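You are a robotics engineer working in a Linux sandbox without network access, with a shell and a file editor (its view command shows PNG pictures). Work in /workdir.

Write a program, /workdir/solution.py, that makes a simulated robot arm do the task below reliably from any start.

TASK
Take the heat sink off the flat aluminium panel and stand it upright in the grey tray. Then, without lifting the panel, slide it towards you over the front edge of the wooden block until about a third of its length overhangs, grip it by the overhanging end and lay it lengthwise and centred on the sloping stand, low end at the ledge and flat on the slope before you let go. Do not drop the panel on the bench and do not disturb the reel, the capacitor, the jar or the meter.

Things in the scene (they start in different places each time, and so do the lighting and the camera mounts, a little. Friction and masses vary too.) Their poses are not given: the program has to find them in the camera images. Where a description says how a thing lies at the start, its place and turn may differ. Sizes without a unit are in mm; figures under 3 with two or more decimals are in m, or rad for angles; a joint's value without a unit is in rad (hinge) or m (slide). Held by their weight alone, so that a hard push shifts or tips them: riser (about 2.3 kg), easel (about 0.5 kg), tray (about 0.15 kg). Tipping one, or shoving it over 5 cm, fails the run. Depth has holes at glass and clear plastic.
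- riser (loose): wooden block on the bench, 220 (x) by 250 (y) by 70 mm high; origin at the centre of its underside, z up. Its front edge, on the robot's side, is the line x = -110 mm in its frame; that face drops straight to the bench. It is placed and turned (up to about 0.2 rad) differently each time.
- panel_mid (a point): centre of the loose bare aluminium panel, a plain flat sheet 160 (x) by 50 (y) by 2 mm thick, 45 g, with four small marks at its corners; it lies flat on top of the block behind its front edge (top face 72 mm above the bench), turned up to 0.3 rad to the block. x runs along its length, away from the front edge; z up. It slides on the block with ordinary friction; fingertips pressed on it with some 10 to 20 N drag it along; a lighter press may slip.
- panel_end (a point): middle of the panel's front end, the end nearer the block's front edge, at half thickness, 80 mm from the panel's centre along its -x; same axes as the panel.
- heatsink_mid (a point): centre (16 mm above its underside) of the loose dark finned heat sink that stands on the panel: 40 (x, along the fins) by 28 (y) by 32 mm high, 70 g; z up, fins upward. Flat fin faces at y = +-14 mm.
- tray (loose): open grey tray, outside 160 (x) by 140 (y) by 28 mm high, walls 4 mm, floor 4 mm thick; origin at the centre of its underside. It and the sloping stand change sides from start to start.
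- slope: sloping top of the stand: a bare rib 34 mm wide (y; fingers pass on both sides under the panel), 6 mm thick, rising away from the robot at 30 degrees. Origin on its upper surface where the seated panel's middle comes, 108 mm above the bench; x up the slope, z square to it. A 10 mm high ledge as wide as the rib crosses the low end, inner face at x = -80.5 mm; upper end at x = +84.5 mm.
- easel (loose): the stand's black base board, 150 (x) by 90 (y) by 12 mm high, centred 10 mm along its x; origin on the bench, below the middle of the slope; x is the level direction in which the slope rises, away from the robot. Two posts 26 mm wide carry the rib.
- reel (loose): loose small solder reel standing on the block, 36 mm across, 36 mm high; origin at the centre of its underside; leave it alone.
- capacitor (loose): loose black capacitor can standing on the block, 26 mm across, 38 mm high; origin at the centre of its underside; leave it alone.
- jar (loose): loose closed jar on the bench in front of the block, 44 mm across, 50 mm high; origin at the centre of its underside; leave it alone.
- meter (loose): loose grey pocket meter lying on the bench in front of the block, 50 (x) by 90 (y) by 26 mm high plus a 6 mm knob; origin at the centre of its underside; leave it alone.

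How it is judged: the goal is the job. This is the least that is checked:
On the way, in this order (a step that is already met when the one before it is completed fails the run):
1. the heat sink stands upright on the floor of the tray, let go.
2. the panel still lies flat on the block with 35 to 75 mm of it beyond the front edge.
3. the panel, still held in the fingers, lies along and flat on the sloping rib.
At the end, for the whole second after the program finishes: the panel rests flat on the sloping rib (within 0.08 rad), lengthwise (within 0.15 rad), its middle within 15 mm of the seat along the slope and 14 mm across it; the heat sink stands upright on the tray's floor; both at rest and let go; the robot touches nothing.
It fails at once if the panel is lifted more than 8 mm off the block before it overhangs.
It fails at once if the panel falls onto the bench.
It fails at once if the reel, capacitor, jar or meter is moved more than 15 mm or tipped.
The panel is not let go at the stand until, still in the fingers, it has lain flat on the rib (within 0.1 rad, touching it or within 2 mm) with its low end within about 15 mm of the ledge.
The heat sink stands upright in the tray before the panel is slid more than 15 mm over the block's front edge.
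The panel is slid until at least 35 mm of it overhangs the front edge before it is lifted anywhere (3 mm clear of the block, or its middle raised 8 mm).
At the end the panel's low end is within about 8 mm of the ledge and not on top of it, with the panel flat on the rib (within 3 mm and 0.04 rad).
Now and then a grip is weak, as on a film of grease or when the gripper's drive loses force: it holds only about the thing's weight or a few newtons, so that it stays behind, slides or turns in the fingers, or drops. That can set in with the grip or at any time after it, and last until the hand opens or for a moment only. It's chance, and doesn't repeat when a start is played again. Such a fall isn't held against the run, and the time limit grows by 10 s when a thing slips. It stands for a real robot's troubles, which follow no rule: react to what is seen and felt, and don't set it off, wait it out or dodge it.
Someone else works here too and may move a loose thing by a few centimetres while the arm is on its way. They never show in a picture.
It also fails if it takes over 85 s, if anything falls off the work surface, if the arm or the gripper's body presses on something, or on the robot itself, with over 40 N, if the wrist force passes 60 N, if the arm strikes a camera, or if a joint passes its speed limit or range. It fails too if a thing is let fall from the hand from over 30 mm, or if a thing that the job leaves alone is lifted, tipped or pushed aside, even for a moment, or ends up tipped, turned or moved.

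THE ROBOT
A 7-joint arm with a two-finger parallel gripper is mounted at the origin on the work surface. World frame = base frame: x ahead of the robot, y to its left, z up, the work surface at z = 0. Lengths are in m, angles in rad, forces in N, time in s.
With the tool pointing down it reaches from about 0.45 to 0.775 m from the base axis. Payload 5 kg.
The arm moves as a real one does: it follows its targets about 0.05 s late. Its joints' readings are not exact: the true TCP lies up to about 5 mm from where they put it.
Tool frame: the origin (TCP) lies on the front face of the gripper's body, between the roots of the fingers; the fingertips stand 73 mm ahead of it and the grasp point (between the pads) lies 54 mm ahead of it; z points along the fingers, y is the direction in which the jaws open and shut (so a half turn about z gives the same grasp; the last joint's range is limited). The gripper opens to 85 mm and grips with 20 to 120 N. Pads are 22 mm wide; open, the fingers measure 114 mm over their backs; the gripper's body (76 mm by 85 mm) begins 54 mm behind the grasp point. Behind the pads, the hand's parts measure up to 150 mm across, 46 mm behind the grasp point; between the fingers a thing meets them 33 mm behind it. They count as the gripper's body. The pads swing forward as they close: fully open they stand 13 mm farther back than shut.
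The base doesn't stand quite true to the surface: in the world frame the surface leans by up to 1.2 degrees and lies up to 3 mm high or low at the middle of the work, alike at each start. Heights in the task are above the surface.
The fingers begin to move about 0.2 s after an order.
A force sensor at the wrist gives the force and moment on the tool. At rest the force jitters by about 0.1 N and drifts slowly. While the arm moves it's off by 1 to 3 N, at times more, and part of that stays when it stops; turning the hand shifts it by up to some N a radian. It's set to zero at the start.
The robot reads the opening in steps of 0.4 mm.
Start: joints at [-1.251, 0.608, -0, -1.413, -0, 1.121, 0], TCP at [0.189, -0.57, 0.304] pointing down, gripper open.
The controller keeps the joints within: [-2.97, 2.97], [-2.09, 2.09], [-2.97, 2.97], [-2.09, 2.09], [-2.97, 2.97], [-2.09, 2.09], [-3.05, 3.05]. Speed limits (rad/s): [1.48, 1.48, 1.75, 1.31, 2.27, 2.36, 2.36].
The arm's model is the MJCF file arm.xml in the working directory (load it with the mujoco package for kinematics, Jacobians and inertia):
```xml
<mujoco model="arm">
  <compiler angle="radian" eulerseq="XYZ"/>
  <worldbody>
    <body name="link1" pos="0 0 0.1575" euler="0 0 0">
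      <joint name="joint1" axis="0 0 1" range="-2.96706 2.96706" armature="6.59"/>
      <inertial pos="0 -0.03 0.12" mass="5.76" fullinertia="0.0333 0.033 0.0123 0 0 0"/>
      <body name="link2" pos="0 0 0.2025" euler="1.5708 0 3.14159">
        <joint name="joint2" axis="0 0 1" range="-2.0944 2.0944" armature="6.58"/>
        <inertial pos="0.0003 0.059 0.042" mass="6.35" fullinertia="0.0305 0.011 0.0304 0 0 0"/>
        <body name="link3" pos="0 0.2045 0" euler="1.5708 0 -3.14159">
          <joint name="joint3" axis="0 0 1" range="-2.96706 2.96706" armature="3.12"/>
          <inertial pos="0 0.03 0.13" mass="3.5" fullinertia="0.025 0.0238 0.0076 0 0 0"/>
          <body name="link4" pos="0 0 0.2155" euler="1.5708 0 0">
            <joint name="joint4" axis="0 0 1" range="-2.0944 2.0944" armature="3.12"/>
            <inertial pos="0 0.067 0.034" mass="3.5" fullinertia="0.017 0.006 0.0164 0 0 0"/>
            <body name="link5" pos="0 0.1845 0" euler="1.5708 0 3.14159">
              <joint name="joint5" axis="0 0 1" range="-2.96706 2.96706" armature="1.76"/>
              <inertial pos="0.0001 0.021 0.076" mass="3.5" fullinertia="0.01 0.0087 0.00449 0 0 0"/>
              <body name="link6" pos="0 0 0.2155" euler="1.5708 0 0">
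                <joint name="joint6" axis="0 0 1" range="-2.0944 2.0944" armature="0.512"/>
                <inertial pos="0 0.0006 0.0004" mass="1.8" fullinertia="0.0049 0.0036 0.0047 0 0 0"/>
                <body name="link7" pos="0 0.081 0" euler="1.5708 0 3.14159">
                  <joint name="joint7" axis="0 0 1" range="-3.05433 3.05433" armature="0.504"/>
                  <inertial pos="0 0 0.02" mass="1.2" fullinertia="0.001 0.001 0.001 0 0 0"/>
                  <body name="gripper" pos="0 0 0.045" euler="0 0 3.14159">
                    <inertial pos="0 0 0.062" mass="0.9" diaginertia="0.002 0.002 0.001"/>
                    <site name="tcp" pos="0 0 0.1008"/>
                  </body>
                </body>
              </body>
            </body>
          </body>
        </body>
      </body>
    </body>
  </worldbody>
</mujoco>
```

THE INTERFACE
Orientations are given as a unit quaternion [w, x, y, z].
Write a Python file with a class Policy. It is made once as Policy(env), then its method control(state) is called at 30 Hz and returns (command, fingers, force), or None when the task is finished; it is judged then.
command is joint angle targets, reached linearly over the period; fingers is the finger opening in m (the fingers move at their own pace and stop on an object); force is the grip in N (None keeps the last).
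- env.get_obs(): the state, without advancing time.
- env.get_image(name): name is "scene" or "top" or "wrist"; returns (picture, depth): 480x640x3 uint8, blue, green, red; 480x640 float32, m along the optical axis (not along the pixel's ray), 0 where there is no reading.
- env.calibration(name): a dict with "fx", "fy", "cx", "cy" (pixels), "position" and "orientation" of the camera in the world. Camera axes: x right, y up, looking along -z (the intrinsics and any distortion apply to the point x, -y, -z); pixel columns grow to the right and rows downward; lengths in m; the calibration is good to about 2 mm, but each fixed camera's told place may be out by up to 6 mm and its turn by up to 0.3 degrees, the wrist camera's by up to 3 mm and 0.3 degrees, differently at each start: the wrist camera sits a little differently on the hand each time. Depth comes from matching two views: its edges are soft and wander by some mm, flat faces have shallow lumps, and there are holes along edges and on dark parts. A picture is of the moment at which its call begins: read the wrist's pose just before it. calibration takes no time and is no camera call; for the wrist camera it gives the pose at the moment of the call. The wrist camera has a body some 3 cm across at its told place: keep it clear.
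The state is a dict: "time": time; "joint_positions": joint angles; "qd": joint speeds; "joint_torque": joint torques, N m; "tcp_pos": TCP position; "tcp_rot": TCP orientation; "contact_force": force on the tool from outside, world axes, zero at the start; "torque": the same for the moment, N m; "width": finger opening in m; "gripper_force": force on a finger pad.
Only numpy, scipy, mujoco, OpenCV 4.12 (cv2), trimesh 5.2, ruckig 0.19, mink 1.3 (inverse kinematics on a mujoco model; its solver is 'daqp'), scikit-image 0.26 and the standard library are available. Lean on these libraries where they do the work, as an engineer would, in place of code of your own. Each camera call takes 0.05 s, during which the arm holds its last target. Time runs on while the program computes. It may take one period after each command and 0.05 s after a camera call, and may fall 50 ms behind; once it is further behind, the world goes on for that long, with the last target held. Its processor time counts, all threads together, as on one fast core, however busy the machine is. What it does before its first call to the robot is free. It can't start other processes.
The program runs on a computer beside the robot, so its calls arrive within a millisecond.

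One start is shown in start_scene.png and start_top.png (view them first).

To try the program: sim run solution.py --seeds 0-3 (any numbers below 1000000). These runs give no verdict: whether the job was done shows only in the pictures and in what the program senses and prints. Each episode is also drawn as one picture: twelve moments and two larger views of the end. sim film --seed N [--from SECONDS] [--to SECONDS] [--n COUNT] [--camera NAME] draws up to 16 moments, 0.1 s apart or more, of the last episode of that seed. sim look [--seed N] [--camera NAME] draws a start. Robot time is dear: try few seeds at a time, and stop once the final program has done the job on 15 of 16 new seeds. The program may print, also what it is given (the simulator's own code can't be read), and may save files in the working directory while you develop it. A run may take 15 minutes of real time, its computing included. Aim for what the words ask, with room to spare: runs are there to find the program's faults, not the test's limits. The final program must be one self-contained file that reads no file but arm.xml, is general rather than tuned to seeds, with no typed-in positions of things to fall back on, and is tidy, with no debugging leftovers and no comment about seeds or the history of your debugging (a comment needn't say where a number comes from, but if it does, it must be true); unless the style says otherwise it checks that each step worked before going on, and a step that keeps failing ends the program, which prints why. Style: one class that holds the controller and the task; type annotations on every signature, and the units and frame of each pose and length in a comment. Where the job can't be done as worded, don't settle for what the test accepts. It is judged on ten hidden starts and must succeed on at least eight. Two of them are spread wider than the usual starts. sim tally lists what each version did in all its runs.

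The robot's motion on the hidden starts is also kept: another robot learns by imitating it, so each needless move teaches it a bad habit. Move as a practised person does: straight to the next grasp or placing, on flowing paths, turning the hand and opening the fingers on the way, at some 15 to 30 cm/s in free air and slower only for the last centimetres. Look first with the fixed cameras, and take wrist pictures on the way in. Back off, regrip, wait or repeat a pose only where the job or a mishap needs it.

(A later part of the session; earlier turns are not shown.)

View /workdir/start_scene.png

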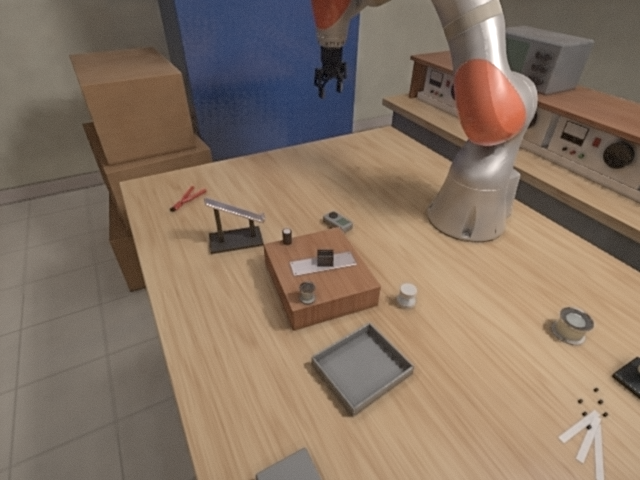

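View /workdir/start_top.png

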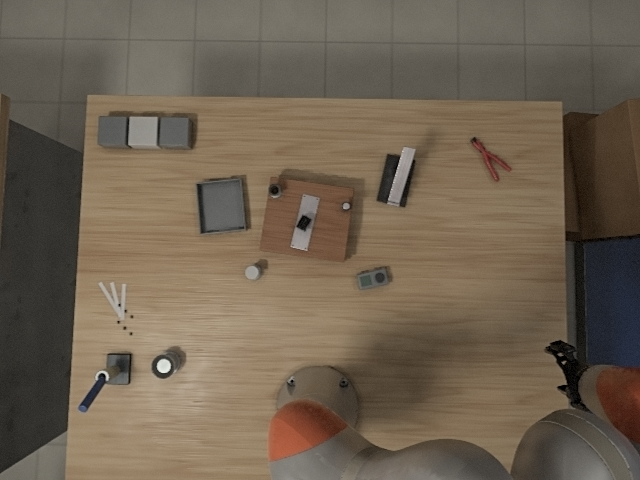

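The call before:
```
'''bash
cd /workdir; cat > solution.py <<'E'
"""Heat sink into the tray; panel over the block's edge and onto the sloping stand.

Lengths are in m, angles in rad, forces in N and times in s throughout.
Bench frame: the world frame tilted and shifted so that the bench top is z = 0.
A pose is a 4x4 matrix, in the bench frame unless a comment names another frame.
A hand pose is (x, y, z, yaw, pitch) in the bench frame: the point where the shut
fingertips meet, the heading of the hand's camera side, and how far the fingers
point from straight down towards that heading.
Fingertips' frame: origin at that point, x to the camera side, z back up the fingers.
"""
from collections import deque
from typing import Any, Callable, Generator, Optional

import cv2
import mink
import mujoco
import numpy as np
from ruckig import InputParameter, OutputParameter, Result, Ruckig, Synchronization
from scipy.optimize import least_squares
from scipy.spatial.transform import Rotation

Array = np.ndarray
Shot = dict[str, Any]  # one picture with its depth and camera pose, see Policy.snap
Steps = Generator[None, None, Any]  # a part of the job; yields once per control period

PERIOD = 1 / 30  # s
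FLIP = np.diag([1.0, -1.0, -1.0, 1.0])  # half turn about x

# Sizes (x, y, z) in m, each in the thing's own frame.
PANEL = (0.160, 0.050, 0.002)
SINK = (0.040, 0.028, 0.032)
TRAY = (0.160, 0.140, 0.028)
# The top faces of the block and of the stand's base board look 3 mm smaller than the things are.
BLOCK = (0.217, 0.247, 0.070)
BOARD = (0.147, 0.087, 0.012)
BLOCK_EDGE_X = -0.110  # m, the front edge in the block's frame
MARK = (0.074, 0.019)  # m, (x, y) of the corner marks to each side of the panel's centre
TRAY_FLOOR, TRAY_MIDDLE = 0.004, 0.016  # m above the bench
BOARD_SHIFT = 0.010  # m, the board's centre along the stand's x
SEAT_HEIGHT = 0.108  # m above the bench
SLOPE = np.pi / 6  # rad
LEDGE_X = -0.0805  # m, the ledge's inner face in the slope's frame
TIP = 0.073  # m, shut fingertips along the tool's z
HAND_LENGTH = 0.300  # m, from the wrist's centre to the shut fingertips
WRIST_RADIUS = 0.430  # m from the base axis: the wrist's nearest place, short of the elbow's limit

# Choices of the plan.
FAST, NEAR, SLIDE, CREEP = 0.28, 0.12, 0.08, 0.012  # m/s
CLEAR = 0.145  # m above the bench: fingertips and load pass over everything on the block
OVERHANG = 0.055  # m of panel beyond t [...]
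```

```text
[' 3.02 #2 see_sink True (638.3 29.8 71.9 y0.010 p0.000) d[-4.5  2.3 -0.1] 19ms  ']
[' 3.64 #3 see_sink True (637.9 29.6 72.0 y0.018 p0.000) d[-0.4 -0.2  0.1] 11ms  ']
[' 8.62 #6 see_sink True (593.6 264.2 1.8 y-0.027 p-0.000) d[-44.3 234.8 -70.1] 14ms  ']
[' 6.09 #4 see_sag 0.0009   3ms  ']
[' 6.78 #5 see_sag 0.0007   3ms  ']
[' 9.78 #7 see_block None (609.6 31.6 70.1 y-0.156 p-0.006) d[-5.2  0.4  0.1] sc 0.62 seen [61. 89.] 17ms  ', ' 9.78 #7 see_panel True (613.8 27.3 72.1 y0.129 p-0.006) d[-8.9  0.2  0.1] sc 0.67 seen [ 55. 188.] 15ms OH -38.0 '] [-0.0919  0.0144  0.0005] 228
15.41 #11 see_board False (470.9 -276.4 12.0 y-0.267 p0.000) d[0. 0. 0.] sc 0.01 seen [0. 0.] 14ms  
15.41 #11 see_held 0.0496 (54.4 -0.3 33.0 y0.007 p0.338) d[ 0.3 -0.3 -0.8] sc 0.62 seen [ 44. 176.] 13ms  vs seat (-21.4 320.4 19.3 y0.348 p-0.411)
16.96 #12 see_board True (460.9 -273.0 12.8 y-0.261 p-0.004) d[-10.1   3.4   0.8] sc 0.25 seen [ 25. 145.] 16ms  
16.96 #12 see_held 0.0826 (54.4 0.2 33.1 y0.004 p0.339) d[-0.   0.4  0.1] sc 0.62 seen [ 46. 161.] 12ms  vs seat (39.3 -5.0 44.2 y0.007 p-0.011)
17.48 #13 see_board True (460.7 -272.4 12.6 y-0.261 p-0.004) d[ 1.9  1.5 -0.1] sc 0.28 seen [ 32. 145.] 16ms  
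17.48 #13 see_held 0.0842 (54.4 0.0 33.1 y0.010 p0.339) d[ 0.  -0.1 -0. ] sc 0.62 seen [ 45. 167.] 13ms  vs seat (16.5 -6.4 23.9 y0.003 p0.004)
18.16 #14 see_board False (462.1 -274.4 12.6 y-0.261 p0.000) d[0. 0. 0.] sc 0.19 seen [  0. 138.] 16ms  
18.16 #14 see_held 0.0808 (54.9 0.0 33.1 y0.006 p0.335) d[ 0.5 -0.   0. ] sc 0.65 seen [  0. 163.] 12ms  vs seat (0.1 -0.1 0.7 y0.003 p-0.004)
['19.34 #15 see_board True (461.1 -272.7 12.8 y-0.261 p-0.004) d[-1.   1.7  0.1] sc 0.23 seen [ 34. 145.] 17ms  ', '19.34 #15 see_panel True (450.0 -271.2 110.3 y-0.260 p0.518) d[-2.5 -1.  -1.2] sc 0.75 seen [  3. 237.] 9ms OH 69.4 vs seat (-2.5 -1.7 0.0 y0.001 p-0.001)'] True
[' 3.12 #2 see_sink True (707.0 26.2 71.8 y-0.374 p-0.000) d[ 1.8  7.7 -0.2] 12ms  ']
[' 3.74 #3 see_sink True (707.0 25.4 71.9 y-0.403 p-0.000) d[ 0.1 -0.8  0.2] 10ms  ']
[' 8.86 #6 see_sink False (707.0 25.4 71.7 y-0.403 p-0.000) d[0. 0. 0.] 13ms  ']
[' 6.36 #4 see_sag 0.0007   3ms  ']
[' 7.08 #5 see_sag 0.0007   3ms  ']
['10.34 #7 see_block None (683.6 18.3 69.7 y0.040 p-0.006) d[ 4.9  6.8 -0.3] sc 0.65 seen [61. 67.] 15ms  ', '10.34 #7 see_panel True (684.6 25.6 71.8 y-0.088 p-0.007) d[-2.5  7.4 -0.2] sc 0.69 seen [ 56. 209.] 14ms OH -31.9 '] [-0.0868 -0.0035  0.0005] 174
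16.01 #11 see_board False (571.3 -352.2 12.0 y-0.228 p0.000) d[0. 0. 0.] sc 0.00 seen [0. 0.] 13ms  
16.01 #11 see_held 0.0142 (54.4 -0.2 33.1 y0.004 p0.339) d[ 0.3 -0.2 -0.7] sc 0.62 seen [ 45. 171.] 12ms  vs seat (-42.8 369.8 30.6 y0.120 p-0.440)
17.79 #12 see_board True (569.6 -343.6 11.2 y-0.189 p-0.005) d[-1.7  8.6 -0.8] sc 0.29 seen [ 39. 145.] 15ms  
17.79 #12 see_held 0.014 (54.4 0.1 33.1 y0.008 p0.340) d[-0.   0.4  0. ] sc 0.60 seen [ 45. 149.] 12ms  vs seat (32.1 -10.7 50.1 y-0.020 p-0.011)
18.31 #13 see_board True (569.5 -343.6 11.1 y-0.190 p-0.005) d[ 2.   1.1 -0.5] sc 0.27 seen [ 36. 145.] 16ms  
18.31 #13 see_held 0.0148 (54.4 0.2 33.2 y0.007 p0.339) d[-0.   0.1  0. ] sc 0.59 seen [ 43. 152.] 11ms  vs seat (14.1 -7.8 26.7 y-0.012 p0.005)
19.02 #14 see_board False (570.7 -345.4 11.6 y-0.191 p0.000) d[0. 0. 0.] sc 0.19 seen [  0. 132.] 15ms  
19.02 #14 see_held 0.0197 (54.4 0.2 33.0 y0.004 p0.334) d[ 0.1 -0.  -0.2] sc 0.63 seen [  0. 156.] 12ms  vs seat (-1.2 -0.2 0.3 y-0.005 p-0.005)
['20.21 #15 see_board True (570.0 -343.7 11.0 y-0.188 p-0.006) d[-0.7  1.7 -0.5] sc 0.24 seen [ 31. 145.] 15ms  ', '20.21 #15 see_panel True (558.5 -342.9 108.5 y-0.192 p0.519) d[-2.8 -0.1 -1.3] sc 0.76 seen [  0. 226.] 9ms OH 100.0 vs seat (-3.0 -0.6 0.2 y-0.001 p0.002)'] True
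[' 3.16 #2 see_sink True (717.7 28.4 69.1 y-0.129 p-0.000) d[ 3.2  2.6 -2.9] 13ms  ']
[' 3.81 #3 see_sink True (717.9 28.5 69.0 y-0.122 p-0.000) d[ 0.1  0.1 -0.1] 8ms  ']
[' 9.56 #6 see_sink True (491.9 -351.3 2.0 y-0.156 p-0.000) d[-226.  -379.9  -67. ] 13ms  ']
[' 6.99 #4 see_sag 0.0007   2ms  ']
[' 7.67 #5 see_sag 0.0011   2ms  ']
['11.38 #7 see_block None (685.6 18.2 67.0 y-0.078 p-0.002) d[ 5.4  0.7 -3. ] sc 0.70 seen [112. 133.] 15ms  ', '11.38 #7 see_panel True (702.9 29.1 69.0 y-0.147 p-0.002) d[ 0.5  3.4 -3. ] sc 0.79 seen [ 47. 239.] 13ms OH -46.5 '] [-0.1012  0.0079  0.0002] 311
17.11 #11 see_board False (566.2 326.0 12.0 y-0.287 p0.000) d[0. 0. 0.] sc 0.07 seen [0. 0.] 14ms  
17.11 #11 see_held 0.0095 (54.0 -0.4 32.8 y0.009 p0.344) d[-0.1 -0.4 -1.1] sc 0.61 seen [ 41. 165.] 11ms  vs seat (106.4 -268.3 -60.1 y0.128 p-0.435)
18.56 #12 see_board True (563.1 324.6 9.3 y-0.268 p-0.003) d[-3.1 -1.4 -2.7] sc 0.25 seen [ 34. 145.] 15ms  
18.56 #12 see_held 0.0089 (54.0 -0.2 32.8 y0.005 p0.345) d[-0.   0.2  0. ] sc 0.60 seen [ 42. 142.] 11ms  vs seat (36.2 -15.2 48.8 y-0.010 p-0.015)
19.11 #13 see_board False (560.8 323.7 9.4 y-0.268 p0.000) d[0. 0. 0.] sc 0.24 seen [  2. 144.] 16ms  
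19.11 #13 see_held 0.0079 (54.0 -0.2 32.8 y0.011 p0.346) d[ 0. -0. -0.] sc 0.60 seen [ 43. 157.] 13ms  vs seat (15.2 -3.1 23.6 y-0.005 p0.001)
19.99 #14 see_board False (560.8 323.7 9.4 y-0.268 p0.000) d[0. 0. 0.] sc 0.21 seen [  0. 131.] 15ms  
19.99 #14 see_held 0.0131 (54.0 -0.2 32.7 y0.005 p0.341) d[ 0.  -0.  -0.1] sc 0.63 seen [  0. 156.] 11ms  vs seat (-1.2 -0.3 -1.4 y-0.003 p-0.004)
['21.14 #15 see_board True (562.6 324.8 9.2 y-0.267 p-0.003) d[ 1.8  1.1 -0.2] sc 0.24 seen [ 17. 145.] 16ms  ', '21.14 #15 see_panel True (551.5 326.2 106.6 y-0.268 p0.519) d[-2.5 -0.9 -1.3] sc 0.74 seen [  1. 203.] 9ms OH 116.7 vs seat (-2.5 -1.5 -0.1 y-0.000 p-0.002)'] True
```

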